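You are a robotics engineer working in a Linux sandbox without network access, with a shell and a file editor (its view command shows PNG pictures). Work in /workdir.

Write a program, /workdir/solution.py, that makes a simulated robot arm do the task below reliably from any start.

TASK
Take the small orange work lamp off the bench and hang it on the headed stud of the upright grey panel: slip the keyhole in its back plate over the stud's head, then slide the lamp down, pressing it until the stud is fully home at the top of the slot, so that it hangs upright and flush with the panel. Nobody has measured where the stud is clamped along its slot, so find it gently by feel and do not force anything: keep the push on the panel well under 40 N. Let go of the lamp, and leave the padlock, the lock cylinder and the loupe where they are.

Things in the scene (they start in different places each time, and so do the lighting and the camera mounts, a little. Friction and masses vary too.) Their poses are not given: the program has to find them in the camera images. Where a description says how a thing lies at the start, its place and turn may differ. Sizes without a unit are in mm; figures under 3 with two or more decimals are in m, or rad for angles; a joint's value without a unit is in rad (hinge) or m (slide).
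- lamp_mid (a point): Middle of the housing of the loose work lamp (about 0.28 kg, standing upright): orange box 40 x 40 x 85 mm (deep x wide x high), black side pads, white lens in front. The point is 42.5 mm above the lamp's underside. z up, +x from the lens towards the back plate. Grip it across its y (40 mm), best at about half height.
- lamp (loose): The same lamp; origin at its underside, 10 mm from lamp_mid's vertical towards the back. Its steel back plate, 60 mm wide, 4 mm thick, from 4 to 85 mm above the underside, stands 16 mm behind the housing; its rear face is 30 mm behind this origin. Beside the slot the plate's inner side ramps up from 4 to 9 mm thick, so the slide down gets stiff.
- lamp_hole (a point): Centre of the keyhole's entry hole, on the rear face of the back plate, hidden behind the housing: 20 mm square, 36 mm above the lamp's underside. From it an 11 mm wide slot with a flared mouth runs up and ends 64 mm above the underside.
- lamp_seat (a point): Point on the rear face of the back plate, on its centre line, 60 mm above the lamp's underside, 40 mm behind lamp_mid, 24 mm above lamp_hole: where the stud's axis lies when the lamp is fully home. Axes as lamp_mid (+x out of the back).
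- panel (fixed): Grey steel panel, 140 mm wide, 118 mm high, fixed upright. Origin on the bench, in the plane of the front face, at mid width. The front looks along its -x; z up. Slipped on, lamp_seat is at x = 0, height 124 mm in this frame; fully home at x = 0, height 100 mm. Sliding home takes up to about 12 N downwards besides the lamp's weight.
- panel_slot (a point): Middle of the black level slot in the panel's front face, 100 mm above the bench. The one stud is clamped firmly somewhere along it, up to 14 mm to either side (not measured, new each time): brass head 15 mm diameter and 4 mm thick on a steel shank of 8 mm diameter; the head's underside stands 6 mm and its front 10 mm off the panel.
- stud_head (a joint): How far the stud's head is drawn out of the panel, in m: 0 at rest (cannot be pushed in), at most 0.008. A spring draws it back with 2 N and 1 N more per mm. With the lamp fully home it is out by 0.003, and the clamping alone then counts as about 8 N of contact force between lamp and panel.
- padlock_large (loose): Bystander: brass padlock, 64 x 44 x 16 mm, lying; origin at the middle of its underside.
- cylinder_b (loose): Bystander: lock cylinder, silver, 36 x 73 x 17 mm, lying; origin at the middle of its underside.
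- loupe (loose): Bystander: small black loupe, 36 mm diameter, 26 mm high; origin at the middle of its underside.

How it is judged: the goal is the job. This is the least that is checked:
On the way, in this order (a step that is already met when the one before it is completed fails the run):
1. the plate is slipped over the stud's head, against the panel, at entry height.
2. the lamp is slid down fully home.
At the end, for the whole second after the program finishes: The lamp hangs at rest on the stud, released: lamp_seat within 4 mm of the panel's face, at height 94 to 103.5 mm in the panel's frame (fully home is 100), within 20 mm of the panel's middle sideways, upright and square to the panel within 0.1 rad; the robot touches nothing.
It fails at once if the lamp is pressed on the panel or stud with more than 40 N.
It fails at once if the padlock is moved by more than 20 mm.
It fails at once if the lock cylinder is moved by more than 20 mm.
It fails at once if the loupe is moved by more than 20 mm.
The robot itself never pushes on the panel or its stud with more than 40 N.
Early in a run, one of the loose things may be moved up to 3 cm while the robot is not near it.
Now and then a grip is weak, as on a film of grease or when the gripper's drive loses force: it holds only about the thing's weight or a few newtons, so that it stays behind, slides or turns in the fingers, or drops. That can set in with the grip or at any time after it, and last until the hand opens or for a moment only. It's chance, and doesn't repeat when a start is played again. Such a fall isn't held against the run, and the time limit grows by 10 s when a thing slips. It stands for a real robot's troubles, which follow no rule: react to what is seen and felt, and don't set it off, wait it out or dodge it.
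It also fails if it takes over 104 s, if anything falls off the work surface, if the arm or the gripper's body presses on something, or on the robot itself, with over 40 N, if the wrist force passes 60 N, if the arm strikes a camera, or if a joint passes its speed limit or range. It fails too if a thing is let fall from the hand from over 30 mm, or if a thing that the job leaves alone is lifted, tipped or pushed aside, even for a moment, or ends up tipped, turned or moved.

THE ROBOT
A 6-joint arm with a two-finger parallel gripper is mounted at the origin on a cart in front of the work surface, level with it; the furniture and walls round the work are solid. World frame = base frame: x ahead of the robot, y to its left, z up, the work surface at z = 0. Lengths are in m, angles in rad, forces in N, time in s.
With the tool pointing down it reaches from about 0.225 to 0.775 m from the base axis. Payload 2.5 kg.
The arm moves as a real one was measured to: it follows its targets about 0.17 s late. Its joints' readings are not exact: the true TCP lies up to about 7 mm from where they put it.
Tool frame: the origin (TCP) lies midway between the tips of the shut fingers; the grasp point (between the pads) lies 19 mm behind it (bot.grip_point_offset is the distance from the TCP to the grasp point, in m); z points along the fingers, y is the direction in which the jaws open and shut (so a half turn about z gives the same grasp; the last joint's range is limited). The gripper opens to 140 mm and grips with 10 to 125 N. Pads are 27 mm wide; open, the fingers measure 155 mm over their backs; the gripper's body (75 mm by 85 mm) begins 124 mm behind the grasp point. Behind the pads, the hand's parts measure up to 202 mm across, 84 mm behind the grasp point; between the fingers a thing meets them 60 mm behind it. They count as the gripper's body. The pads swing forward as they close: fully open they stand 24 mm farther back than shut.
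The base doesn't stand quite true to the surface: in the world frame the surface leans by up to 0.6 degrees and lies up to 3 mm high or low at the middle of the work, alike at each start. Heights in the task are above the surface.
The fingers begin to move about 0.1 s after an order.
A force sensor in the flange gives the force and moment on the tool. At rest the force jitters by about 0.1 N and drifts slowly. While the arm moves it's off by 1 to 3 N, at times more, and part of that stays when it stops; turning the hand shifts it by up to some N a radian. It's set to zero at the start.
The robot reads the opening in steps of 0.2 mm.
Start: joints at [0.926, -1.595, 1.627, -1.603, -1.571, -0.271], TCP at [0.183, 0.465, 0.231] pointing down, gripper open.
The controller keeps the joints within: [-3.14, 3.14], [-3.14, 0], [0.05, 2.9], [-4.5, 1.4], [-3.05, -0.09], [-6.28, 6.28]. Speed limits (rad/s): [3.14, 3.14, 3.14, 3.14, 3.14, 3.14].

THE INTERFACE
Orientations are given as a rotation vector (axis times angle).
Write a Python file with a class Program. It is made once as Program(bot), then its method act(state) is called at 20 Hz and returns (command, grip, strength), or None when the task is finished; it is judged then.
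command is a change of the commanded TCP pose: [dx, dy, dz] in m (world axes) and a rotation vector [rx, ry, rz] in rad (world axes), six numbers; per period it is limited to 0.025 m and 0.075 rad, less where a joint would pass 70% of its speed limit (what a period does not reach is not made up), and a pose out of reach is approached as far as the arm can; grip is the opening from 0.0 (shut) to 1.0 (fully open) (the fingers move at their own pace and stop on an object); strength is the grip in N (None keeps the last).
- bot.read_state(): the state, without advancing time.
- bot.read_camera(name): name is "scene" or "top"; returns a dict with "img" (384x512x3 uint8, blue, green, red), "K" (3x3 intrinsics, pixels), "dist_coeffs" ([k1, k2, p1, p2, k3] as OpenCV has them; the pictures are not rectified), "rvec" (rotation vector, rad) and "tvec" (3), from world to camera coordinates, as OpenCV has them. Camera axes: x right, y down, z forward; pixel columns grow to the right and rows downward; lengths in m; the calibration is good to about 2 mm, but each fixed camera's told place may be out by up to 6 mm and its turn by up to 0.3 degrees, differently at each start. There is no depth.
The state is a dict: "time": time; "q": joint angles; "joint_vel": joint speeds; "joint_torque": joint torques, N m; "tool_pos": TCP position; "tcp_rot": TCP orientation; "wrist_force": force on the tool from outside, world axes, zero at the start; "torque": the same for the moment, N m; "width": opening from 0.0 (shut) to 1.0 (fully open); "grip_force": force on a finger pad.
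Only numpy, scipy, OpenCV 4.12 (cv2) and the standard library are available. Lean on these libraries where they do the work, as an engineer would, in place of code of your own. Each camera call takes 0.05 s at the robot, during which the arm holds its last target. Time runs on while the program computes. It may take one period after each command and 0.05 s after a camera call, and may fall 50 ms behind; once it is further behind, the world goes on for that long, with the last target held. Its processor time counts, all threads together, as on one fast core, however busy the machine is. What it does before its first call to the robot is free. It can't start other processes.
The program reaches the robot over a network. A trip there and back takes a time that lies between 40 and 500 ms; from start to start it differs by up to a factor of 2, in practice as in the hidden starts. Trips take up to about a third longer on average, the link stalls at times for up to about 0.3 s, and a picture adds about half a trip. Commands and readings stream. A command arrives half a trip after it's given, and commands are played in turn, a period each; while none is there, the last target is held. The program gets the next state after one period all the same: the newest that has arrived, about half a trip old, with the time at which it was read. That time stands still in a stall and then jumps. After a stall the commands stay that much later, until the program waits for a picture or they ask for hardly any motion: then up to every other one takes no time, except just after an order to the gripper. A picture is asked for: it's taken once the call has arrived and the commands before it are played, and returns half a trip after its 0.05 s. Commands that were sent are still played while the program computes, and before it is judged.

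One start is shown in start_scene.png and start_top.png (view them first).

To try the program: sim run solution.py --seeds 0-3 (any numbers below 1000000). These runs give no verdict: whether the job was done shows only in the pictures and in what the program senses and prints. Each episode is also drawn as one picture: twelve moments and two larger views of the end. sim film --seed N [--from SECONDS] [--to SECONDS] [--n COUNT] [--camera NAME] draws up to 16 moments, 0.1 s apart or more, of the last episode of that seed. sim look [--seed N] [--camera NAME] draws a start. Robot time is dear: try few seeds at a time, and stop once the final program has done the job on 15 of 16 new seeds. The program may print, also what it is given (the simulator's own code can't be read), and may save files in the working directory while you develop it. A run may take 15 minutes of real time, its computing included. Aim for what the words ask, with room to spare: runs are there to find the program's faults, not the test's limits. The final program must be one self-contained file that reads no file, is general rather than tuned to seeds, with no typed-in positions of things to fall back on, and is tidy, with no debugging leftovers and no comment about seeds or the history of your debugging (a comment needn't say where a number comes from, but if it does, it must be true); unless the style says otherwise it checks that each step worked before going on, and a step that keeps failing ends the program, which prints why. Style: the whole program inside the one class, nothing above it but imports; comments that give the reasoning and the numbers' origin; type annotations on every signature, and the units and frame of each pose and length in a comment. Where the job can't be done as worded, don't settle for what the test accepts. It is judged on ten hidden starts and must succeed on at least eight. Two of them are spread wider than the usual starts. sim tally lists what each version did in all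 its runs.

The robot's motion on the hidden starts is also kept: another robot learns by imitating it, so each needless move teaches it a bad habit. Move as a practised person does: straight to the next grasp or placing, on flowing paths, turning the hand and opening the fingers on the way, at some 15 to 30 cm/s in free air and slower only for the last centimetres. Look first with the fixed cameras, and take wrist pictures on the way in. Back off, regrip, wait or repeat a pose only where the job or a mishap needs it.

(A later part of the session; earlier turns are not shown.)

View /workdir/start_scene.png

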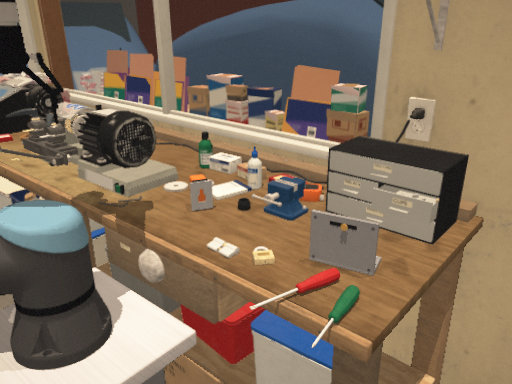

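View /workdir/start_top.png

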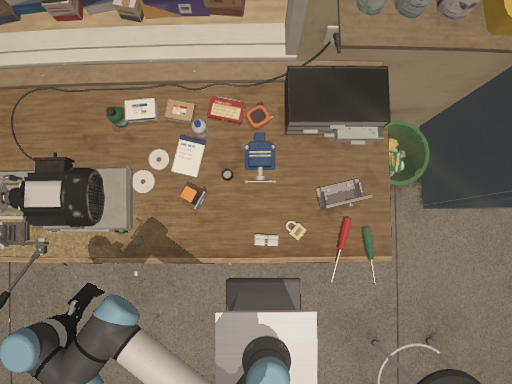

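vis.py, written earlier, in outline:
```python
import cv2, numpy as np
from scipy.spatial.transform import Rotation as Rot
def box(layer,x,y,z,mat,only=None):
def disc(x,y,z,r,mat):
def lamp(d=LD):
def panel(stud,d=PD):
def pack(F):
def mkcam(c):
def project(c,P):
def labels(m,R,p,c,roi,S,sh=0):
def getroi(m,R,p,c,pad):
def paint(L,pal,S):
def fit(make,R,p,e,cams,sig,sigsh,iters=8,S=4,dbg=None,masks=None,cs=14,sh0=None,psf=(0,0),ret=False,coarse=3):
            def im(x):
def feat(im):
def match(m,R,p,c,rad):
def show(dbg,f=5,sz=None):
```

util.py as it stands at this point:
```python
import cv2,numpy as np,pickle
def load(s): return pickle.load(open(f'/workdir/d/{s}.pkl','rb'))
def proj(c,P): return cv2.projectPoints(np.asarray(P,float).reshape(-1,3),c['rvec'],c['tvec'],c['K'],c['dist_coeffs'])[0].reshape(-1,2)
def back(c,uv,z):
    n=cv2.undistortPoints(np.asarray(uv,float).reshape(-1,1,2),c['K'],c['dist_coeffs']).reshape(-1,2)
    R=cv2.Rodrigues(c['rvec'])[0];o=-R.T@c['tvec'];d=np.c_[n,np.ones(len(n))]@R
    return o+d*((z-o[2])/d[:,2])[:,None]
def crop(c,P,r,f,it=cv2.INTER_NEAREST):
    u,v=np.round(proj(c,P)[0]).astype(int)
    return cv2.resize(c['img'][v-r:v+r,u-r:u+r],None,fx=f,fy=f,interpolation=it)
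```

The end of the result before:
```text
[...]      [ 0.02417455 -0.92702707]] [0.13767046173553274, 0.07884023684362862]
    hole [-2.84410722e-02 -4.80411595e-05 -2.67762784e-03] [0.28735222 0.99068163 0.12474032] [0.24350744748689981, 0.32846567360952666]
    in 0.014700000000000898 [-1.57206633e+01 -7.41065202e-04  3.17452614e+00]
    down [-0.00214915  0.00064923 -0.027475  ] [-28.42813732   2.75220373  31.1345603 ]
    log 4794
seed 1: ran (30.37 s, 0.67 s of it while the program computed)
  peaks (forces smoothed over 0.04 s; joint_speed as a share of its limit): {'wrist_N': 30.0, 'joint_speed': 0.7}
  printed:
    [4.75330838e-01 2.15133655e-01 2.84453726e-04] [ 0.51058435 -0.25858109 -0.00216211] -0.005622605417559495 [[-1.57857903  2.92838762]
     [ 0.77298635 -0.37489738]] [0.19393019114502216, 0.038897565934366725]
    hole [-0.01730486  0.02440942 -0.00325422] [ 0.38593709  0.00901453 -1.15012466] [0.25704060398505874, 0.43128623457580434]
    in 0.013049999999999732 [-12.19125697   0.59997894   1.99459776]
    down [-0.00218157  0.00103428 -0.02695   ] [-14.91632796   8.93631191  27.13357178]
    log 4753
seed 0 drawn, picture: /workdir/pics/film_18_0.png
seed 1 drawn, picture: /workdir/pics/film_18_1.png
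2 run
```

```bash
cd /workdir; cat > pl.py <<'E'
import sys
from vis import *;from util import *
ims=[]
for n in sys.argv[1:]:
    log,pics,info=pickle.load(open(f'log_{n}.pkl','rb'));Rl,pl,Rp,pp,e,sh,goal,R1,p1,pc,d=info
    F0=[st for ph,st,p in log if ph=='in'][0]['wrist_force']
    for i,(ph,st,p) in enumerate(log):
        if ph in('hold','hold2','close','settle') and i%2==0 or ph in('in','down') and (i%6==0 or abs(st['wrist_force']-F0).max()>4 and i%2==0) or ph=='carry' and i%5==0:
            print(ph,'%.2f'%st['time'],(Rp.T@(p-pc)*1000).round(1),(Rp.T@(st['tool_pos']-pc)*1000).round(2),(Rp.T@(st['wrist_force']-F0)).round(1),(Rp.T@st['torque']).round(2),round(st['width']*140,1),round(st['grip_force'])) if n==sys.argv[1] else 0
    for k in(0,1):
        ims.append(np.hstack([crop(pics[1][0][k],pl+(0,0,.06),44,4)]+[crop(pics[j][0][k],goal+(0.02,0,.04),44,4) for j in (2,3,4,5,6)]))
cv2.imwrite('a.png',np.vstack(ims))
E
python3 pl.py 4794 4753
```

View /workdir/a.png

View /workdir/pics/film_18_0.png

```text
close 4.48 [-165.2  498.7  -62.3] [-163.19  499.5   -56.37] [9.8 4.3 1.9] [ 0.13 -0.81  0.01] 84.0 0
close 4.58 [-165.2  498.7  -62.3] [-164.52  498.97  -60.17] [10.1  4.1  1.9] [ 0.12 -0.81  0.01] 84.0 0
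close 4.67 [-165.2  498.7  -62.3] [-164.98  498.8   -61.65] [10.   4.1  2.1] [ 0.13 -0.81  0.01] 84.0 0
close 4.78 [-165.2  498.7  -62.3] [-165.12  498.76  -62.1 ] [10.   3.8  2.4] [ 0.12 -0.8   0.01] 67.9 0
close 4.88 [-165.2  498.7  -62.3] [-165.16  498.74  -62.24] [10.   4.1  2.4] [ 0.11 -0.81  0.01] 40.9 0
close 4.98 [-165.2  498.7  -62.3] [-164.98  498.84  -62.06] [10.9  4.4  5.1] [ 0.12 -0.71  0.02] 39.2 79
close 5.08 [-165.2  498.7  -62.3] [-164.98  498.84  -62.07] [10.9  4.2  5.4] [ 0.11 -0.71  0.02] 39.2 79
close 5.18 [-165.2  498.7  -62.3] [-164.98  498.85  -62.06] [11.   4.5  5.1] [ 0.1  -0.7   0.03] 39.2 79
close 5.28 [-165.2  498.7  -62.3] [-164.96  498.85  -62.05] [11.   4.3  5.2] [ 0.11 -0.7   0.02] 39.2 79
close 5.38 [-165.2  498.7  -62.3] [-164.96  498.85  -62.05] [11.1  4.3  5.4] [ 0.11 -0.7   0.02] 39.2 79
carry 5.58 [-165.1  498.6  -59.4] [-164.98  498.85  -62.06] [11.   4.3  4.8] [ 0.1  -0.69  0.02] 39.2 79
carry 5.83 [-164.6  495.6  -49.1] [-165.19  498.6   -61.62] [10.2  3.9 -0.3] [ 0.24 -1.11  0.01] 39.2 79
carry 6.08 [-162.4  482.9  -34.2] [-164.99  497.32  -54.69] [ 9.9  5.  -0.8] [ 0.32 -1.08  0.01] 39.2 79
carry 6.33 [-156.9  453.5  -18. ] [-163.69  489.88  -41.85] [9.3 4.9 0. ] [ 0.51 -0.99 -0.02] 39.2 79
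carry 6.58 [-147.3  404.1   -3.6] [-159.81  468.98  -26.18] [ 8.4  5.8 -0.1] [ 0.69 -0.85 -0.01] 39.2 79
carry 6.83 [-133.   336.4    7.2] [-152.12  429.5   -10.74] [7.6 6.7 0.4] [ 0.87 -0.61 -0.01] 39.2 79
carry 7.08 [-114.6  257.5   13.5] [-140.17  372.8     1.64] [6.1 7.3 0.8] [ 0.99 -0.33 -0.01] 39.2 79
carry 7.32 [-93.3 177.5  15.5] [-124.04  301.98   10.13] [4.7 7.5 0.3] [ 0.98 -0.01 -0.  ] 39.2 79
carry 7.58 [-70.7 106.9  14.2] [-102.65  216.8    14.46] [ 3.7  6.4 -0.3] [ 0.88  0.32 -0.02] 39.2 79
carry 7.83 [-48.7  53.5  10.9] [-81.72 143.54  14.42] [ 1.5  5.7 -0.3] [ 0.68  0.63 -0.05] 39.2 79
carry 8.08 [-29.2  20.2   7. ] [-59.21  79.16  11.77] [0.6 4.  0.4] [ 0.43  0.85 -0.07] 39.2 79
carry 8.33 [-13.7   4.7   3.4] [-38.68  35.94   8.15] [0.6 0.9 0.5] [ 0.17  1.02 -0.1 ] 39.2 79
carry 8.57 [-3.6  0.3  0.9] [-21.79  12.35   4.66] [ 0.2  0.7 -0.5] [-0.02  1.09 -0.11] 39.2 79
carry 8.82 [0. 0. 0.] [-8.83  2.4   1.71] [-0.1  0.5 -0.5] [-0.17  1.11 -0.11] 39.2 79
settle 8.88 [0. 0. 0.] [-6.9   1.57  1.27] [-0.   0.  -0.6] [-0.18  1.1  -0.11] 39.2 79
settle 8.98 [0. 0. 0.] [-3.59  0.55  0.48] [-0.1 -0.3  0.6] [-0.22  1.11 -0.12] 39.2 79
settle 9.08 [0. 0. 0.] [-1.62  0.19  0.07] [-0.4 -0.4  0.3] [-0.25  1.11 -0.11] 39.2 79
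settle 9.18 [0.3 0.  0.1] [-0.74  0.06 -0.18] [ 0.1 -0.1  0.4] [-0.24  1.11 -0.1 ] 39.2 79
settle 10.01 [2.3 0.  0.4] [-0.23  0.07 -0.29] [ 0.1 -0.1  0.4] [-0.26  1.13 -0.1 ] 39.2 79
settle 10.12 [5.4 0.  1. ] [-0.23  0.08 -0.29] [ 0.4 -0.1  0.4] [-0.25  1.13 -0.11] 39.2 79
settle 10.20 [9.  0.  1.7] [-0.09  0.12 -0.27] [-0.1 -0.2  0.2] [-0.24  1.15 -0.11] 39.2 79
settle 10.32 [12.2  0.   2.3] [ 1.16  0.09 -0.04] [-0.2 -0.4  0.1] [-0.26  1.16 -0.1 ] 39.2 79
settle 10.41 [14.2  0.   2.6] [3.29 0.09 0.3 ] [-0.5  0.1  0.1] [-0.25  1.16 -0.09] 39.2 79
settle 10.52 [14.4  0.   2.7] [6.66 0.08 0.99] [-0.1  0.1 -0. ] [-0.24  1.13 -0.1 ] 39.2 79
settle 10.61 [14.4  0.   2.7] [9.6  0.1  1.54] [ 0.2 -0.4 -0. ] [-0.24  1.11 -0.1 ] 39.2 79
settle 10.72 [14.4  0.   2.7] [12.35  0.09  2.1 ] [ 0.3 -0.1  0.7] [-0.25  1.09 -0.11] 39.2 79
settle 10.81 [14.4  0.   2.7] [13.52  0.11  2.24] [ 0.  -0.2  0.4] [-0.25  1.1  -0.11] 39.2 79
settle 10.92 [14.4  0.   2.7] [14.02  0.12  2.33] [0.1 0.1 0.2] [-0.24  1.14 -0.11] 39.2 79
in 11.02 [14.6  0.   2.7] [14.15  0.13  2.36] [0. 0. 0.] [-0.24  1.13 -0.1 ] 39.2 79
in 11.89 [15.5  0.   2.7] [14.27  0.13  2.38] [ 0.5 -0.1 -0.1] [-0.24  1.13 -0.11] 39.2 79
in 12.19 [16.4  0.   2.7] [15.02  0.11  2.38] [ 0.  -0.  -0.1] [-0.24  1.13 -0.1 ] 39.2 79
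in 12.49 [17.3  0.   2.7] [15.92  0.11  2.38] [-0.   0.3  0.4] [-0.25  1.14 -0.1 ] 39.2 79
in 12.79 [18.2  0.   2.7] [16.81  0.12  2.37] [0.1 0.4 0.1] [-0.24  1.14 -0.1 ] 39.2 79
in 13.10 [19.1  0.   2.7] [17.74  0.12  2.38] [ 0.2  0.1 -0.2] [-0.25  1.12 -0.1 ] 39.2 79
in 13.39 [20.   0.   2.7] [18.62  0.11  2.37] [ 0.3 -0.1  0.3] [-0.25  1.14 -0.1 ] 39.2 79
in 13.69 [20.9  0.   2.7] [19.53  0.1   2.38] [0.  0.2 0.4] [-0.24  1.14 -0.11] 39.2 79
in 14.00 [21.8  0.   2.7] [20.44  0.14  2.36] [-0.1  0.2  0.3] [-0.24  1.13 -0.11] 39.2 79
in 14.30 [22.7  0.   2.7] [21.34  0.11  2.39] [-0.1  0.2  0.2] [-0.24  1.14 -0.1 ] 39.2 79
in 14.59 [23.6  0.   2.7] [22.22  0.12  2.38] [-0.2  0.1 -0.2] [-0.25  1.14 -0.11] 39.2 79
in 14.89 [24.5  0.   2.7] [23.12  0.12  2.37] [-0.1 -0.1  0.5] [-0.24  1.14 -0.11] 39.2 79
in 15.19 [25.4  0.   2.7] [24.01  0.11  2.36] [-0.1  0.2  0.2] [-0.25  1.13 -0.11] 39.2 79
in 15.50 [26.3  0.   2.7] [24.93  0.13  2.36] [ 0.1 -0.4 -0. ] [-0.26  1.15 -0.11] 39.2 79
in 15.79 [27.2  0.   2.7] [25.82  0.12  2.37] [ 0.3  0.2 -0.1] [-0.24  1.13 -0.1 ] 39.2 79
in 16.09 [28.1  0.   2.7] [26.71  0.11  2.36] [-0.1  0.1  0.3] [-0.24  1.14 -0.09] 39.2 79
in 16.39 [29.   0.   2.7] [27.47  0.13  2.25] [-3.1 -0.1  0.9] [-0.25  1.91 -0.04] 39.2 79
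hold 16.50 [29.1  0.   2.7] [27.54  0.13  2.06] [-6.4  0.1  1.2] [-0.24  2.81  0.03] 39.2 79
hold 16.59 [29.1  0.   2.7] [27.57  0.13  1.88] [-9.1 -0.2  1.7] [-0.23  3.53  0.09] 39.2 79
hold 16.70 [29.1  0.   2.7] [27.62  0.13  1.73] [-11.6  -0.    2.2] [-0.23  4.21  0.13] 39.2 79
hold 16.80 [29.1  0.   2.7] [27.66  0.13  1.57] [-13.9   0.    2.8] [-0.24  4.87  0.16] 39.2 79
hold 16.90 [29.1  0.   2.7] [27.67  0.15  1.45] [-14.9   0.3   2.9] [-0.23  5.17  0.18] 39.2 79
hold 16.99 [29.1  0.   2.7] [27.67  0.17  1.41] [-15.4  -0.1   3. ] [-0.2   5.25  0.19] 39.2 79
hold 17.08 [29.1  0.   2.7] [27.69  0.17  1.42] [-15.5   0.2   3.2] [-0.16  5.3   0.23] 39.2 79
hold 17.19 [29.1  0.   2.7] [27.69  0.17  1.42] [-15.7   0.1   3.3] [-0.17  5.32  0.22] 39.2 79
hold 17.30 [29.1  0.   2.7] [27.68  0.16  1.42] [-15.8  -0.2   3.1] [-0.16  5.32  0.22] 39.2 79
hold 17.40 [29.1  0.   2.7] [27.68  0.17  1.41] [-16.   -0.    3.4] [-0.17  5.34  0.23] 39.2 79
down 17.49 [29.1  0.   2.5] [27.68  0.16  1.41] [-15.7  -0.    3.2] [-0.15  5.32  0.23] 39.2 79
down 18.20 [28.9  0.   2.2] [27.68  0.17  1.41] [-15.7   0.2   3. ] [-0.16  5.32  0.21] 39.2 79
down 18.30 [28.8  0.   1.8] [27.67  0.16  1.41] [-15.3   0.1   3.2] [-0.17  5.33  0.22] 39.2 79
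down 18.39 [28.7  0.   1.5] [27.67  0.16  1.36] [-15.   -0.2   2.9] [-0.2   5.18  0.2 ] 39.2 79
down 18.50 [28.5  0.   1.1] [27.64  0.11  1.16] [-14.1  -0.5   2.9] [-0.25  4.89  0.16] 39.2 79
down 18.59 [28.4  0.   0.8] [27.61  0.11  0.95] [-13.   -0.2   2.9] [-0.28  4.58  0.14] 39.2 79
down 18.70 [28.3  0.   0.4] [27.59  0.13  0.66] [-11.2  -0.2   2.2] [-0.26  4.21  0.12] 39.2 79
down 18.79 [28.2  0.   0.1] [27.56  0.13  0.42] [-10.2  -0.2   2.1] [-0.24  3.9   0.11] 39.2 79
down 18.90 [28.2  0.  -0.3] [27.54  0.14  0.13] [-9.  -0.2  1.8] [-0.23  3.56  0.1 ] 39.2 79
down 19.00 [28.1  0.  -0.6] [27.52  0.13 -0.16] [-8.1 -0.6  1.9] [-0.23  3.28  0.09] 39.2 79
down 19.10 [28.1  0.  -1. ] [27.49  0.15 -0.45] [-6.8 -0.1  1.7] [-0.22  3.04  0.07] 39.2 79
down 19.19 [28.   0.  -1.3] [27.47  0.13 -0.73] [-6.5  0.   1.5] [-0.23  2.87  0.05] 39.2 79
down 19.30 [28.   0.  -1.7] [27.46  0.12 -1.06] [-6.  -0.1  1.5] [-0.22  2.67  0.04] 39.2 79
down 19.38 [27.9  0.  -2. ] [27.45  0.12 -1.32] [-5.6  0.2  1.4] [-0.23  2.56  0.02] 39.2 79
down 19.49 [27.9  0.  -2.4] [27.43  0.12 -1.67] [-4.4 -0.3  1.2] [-0.22  2.42  0.  ] 39.2 79
down 19.59 [27.9  0.  -2.7] [27.41  0.12 -2.  ] [-4.4  0.2  1.1] [-0.22  2.31  0.01] 39.2 79
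down 19.69 [27.9  0.  -3.1] [27.4   0.11 -2.32] [-3.8  0.1  1.3] [-0.23  2.24 -0.  ] 39.2 79
down 20.00 [27.8  0.  -4.1] [27.37  0.12 -3.36] [-3.3  0.2  1.2] [-0.23  2.06 -0.01] 39.2 79
down 20.30 [27.8  0.  -5.2] [27.34  0.11 -4.39] [-3.1  0.   1.3] [-0.23  1.98 -0.02] 39.2 79
down 20.59 [27.8  0.  -6.2] [27.31  0.12 -5.4 ] [-2.2 -0.   0.9] [-0.23  1.94 -0.02] 39.2 79
down 20.89 [27.7  0.  -7.3] [27.28  0.13 -6.46] [-2.8 -0.3  1. ] [-0.24  1.93 -0.04] 39.2 79
down 21.18 [27.7  0.  -8.3] [27.26  0.13 -7.48] [-3.1  0.3  1.1] [-0.24  1.93 -0.03] 39.2 79
down 21.49 [27.7  0.  -9.4] [27.24  0.11 -8.55] [-3.1  0.2  1. ] [-0.23  1.92 -0.03] 39.2 79
down 21.80 [ 27.6   0.  -10.4] [27.22  0.13 -9.62] [-2.7  0.3  1. ] [-0.22  1.9  -0.03] 39.2 79
down 22.10 [ 27.6   0.1 -11.5] [ 27.21   0.14 -10.63] [-3.8  0.2  2.3] [-0.18  1.97  0.02] 39.2 79
down 22.30 [ 27.6   0.1 -12.2] [ 27.23   0.13 -11.24] [-4.7  0.6  2.9] [-0.15  2.07  0.08] 39.2 79
down 22.40 [ 27.5   0.1 -12.5] [ 27.21   0.15 -11.6 ] [-4.8  0.5  3.1] [-0.14  2.07  0.08] 39.2 79
down 22.48 [ 27.5   0.1 -12.9] [ 27.21   0.14 -11.87] [-4.6  0.2  3.3] [-0.13  2.05  0.09] 39.2 79
down 22.60 [ 27.5   0.1 -13.2] [ 27.19   0.16 -12.27] [-4.7  0.5  3.3] [-0.14  2.01  0.09] 39.2 79
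down 22.70 [ 27.5   0.1 -13.6] [ 27.19   0.16 -12.59] [-4.5  0.5  3. ] [-0.13  1.98  0.09] 39.2 79
down 22.79 [ 27.4   0.1 -13.9] [ 27.19   0.16 -12.89] [-4.3  0.4  3.1] [-0.13  1.93  0.1 ] 39.2 79
down 23.00 [ 27.4   0.1 -14.6] [ 27.17   0.15 -13.58] [-4.1  0.2  3.6] [-0.13  1.85  0.09] 39.2 79
down 23.20 [ 27.4   0.1 -15.3] [ 27.16   0.17 -14.24] [-4.2  0.3  3.8] [-0.13  1.77  0.1 ] 39.2 79
down 23.30 [ 27.3   0.1 -15.7] [ 27.15   0.17 -14.58] [-4.   0.5  3.9] [-0.12  1.75  0.09] 39.2 79
down 23.40 [ 27.3   0.1 -16. ] [ 27.14   0.17 -14.92] [-3.9  0.4  4. ] [-0.12  1.71  0.1 ] 39.2 79
down 23.60 [ 27.3   0.1 -16.7] [ 27.14   0.18 -15.56] [-3.7  0.5  4.1] [-0.12  1.66  0.09] 39.2 79
down 23.70 [ 27.3   0.1 -17.1] [ 27.13   0.18 -15.91] [-3.8  0.1  4.6] [-0.12  1.63  0.1 ] 39.2 79
down 23.80 [ 27.2   0.1 -17.4] [ 27.13   0.17 -16.24] [-3.7  0.2  4.4] [-0.11  1.62  0.1 ] 39.2 79
down 23.90 [ 27.2   0.1 -17.8] [ 27.11   0.17 -16.58] [-3.7  0.4  4.3] [-0.12  1.59  0.1 ] 39.2 79
down 24.00 [ 27.2   0.1 -18.1] [ 27.11   0.18 -16.91] [-4.   0.1  4.2] [-0.11  1.58  0.11] 39.2 79
down 24.06 [ 27.2   0.1 -18.5] [ 27.11   0.18 -17.1 ] [-3.7  0.2  4.1] [-0.1   1.56  0.11] 39.2 79
down 24.06 [ 27.2   0.1 -18.8] [ 27.11   0.18 -17.1 ] [-3.7  0.2  4.1] [-0.1   1.56  0.11] 39.2 79
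down 24.06 [ 27.2   0.1 -19.2] [ 27.11   0.18 -17.1 ] [-3.7  0.2  4.1] [-0.1   1.56  0.11] 39.2 79
down 24.50 [ 27.2   0.1 -19.9] [ 27.07   0.12 -18.14] [-1.4 -0.8  2.5] [-0.37  1.23 -0.05] 39.2 79
down 24.80 [ 27.2   0.1 -20.9] [ 27.05   0.16 -19.  ] [-1.4  0.5  2.6] [-0.24  1.15  0.02] 39.2 79
down 25.10 [ 27.2   0.1 -22. ] [ 27.04   0.18 -20.05] [-1.9 -0.3  2.6] [-0.2   1.24  0.06] 39.2 79
down 25.40 [ 27.2   0.1 -23. ] [ 27.02   0.17 -21.12] [-2.  -0.2  2.7] [-0.2   1.34  0.07] 39.2 79
down 25.59 [ 27.2   0.1 -23.7] [ 27.05   0.16 -21.7 ] [-5.5  0.5  6.7] [-0.1   1.77  0.17] 39.2 79
down 25.69 [ 27.1   0.1 -24.1] [ 27.09   0.14 -21.9 ] [-8.8  0.7  9.6] [-0.01  2.15  0.26] 39.2 79
down 25.79 [ 27.    0.1 -24.4] [ 27.12   0.13 -22.1 ] [-11.8   0.9  12.4] [0.09 2.55 0.34] 39.2 80
down 25.90 [ 26.9   0.1 -24.8] [ 27.16   0.11 -22.29] [-15.5   1.5  16. ] [0.2  2.99 0.42] 39.2 80
hold2 26.00 [ 26.9   0.1 -24.8] [ 27.2    0.07 -22.46] [-18.5   1.8  19.1] [0.33 3.4  0.49] 39.2 81
hold2 26.10 [ 26.9   0.1 -24.8] [ 27.22   0.05 -22.68] [-21.8   1.9  22.6] [0.42 3.77 0.56] 39.2 81
hold2 26.19 [ 26.9   0.1 -24.8] [ 27.25   0.04 -22.81] [-24.3   2.3  24.7] [0.5  4.01 0.62] 39.2 81
hold2 26.30 [ 26.9   0.1 -24.8] [ 2.729e+01  2.000e-02 -2.298e+01] [-26.2   2.7  27.3] [0.59 4.18 0.68] 39.2 82
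hold2 26.40 [ 26.9   0.1 -24.8] [ 2.729e+01  1.000e-02 -2.314e+01] [-27.7   2.7  29.9] [0.67 4.21 0.72] 39.2 82
hold2 26.50 [ 26.9   0.1 -24.8] [ 27.31   0.   -23.2 ] [-28.3   2.8  31. ] [0.7  4.22 0.73] 39.2 82
hold2 26.59 [ 26.9   0.1 -24.8] [ 2.732e+01 -1.000e-02 -2.320e+01] [-28.5   2.5  31.1] [0.72 4.22 0.74] 39.2 82
hold2 26.70 [ 26.9   0.1 -24.8] [ 2.732e+01 -1.000e-02 -2.322e+01] [-28.4   3.   31.1] [0.72 4.22 0.75] 39.2 82
hold2 26.79 [ 26.9   0.1 -24.8] [ 27.33  -0.   -23.2 ] [-28.6   2.9  30.9] [0.72 4.23 0.74] 39.2 82
hold2 26.90 [ 26.9   0.1 -24.8] [ 2.732e+01 -1.000e-02 -2.321e+01] [-28.6   2.4  31.3] [0.72 4.23 0.74] 39.2 82
```

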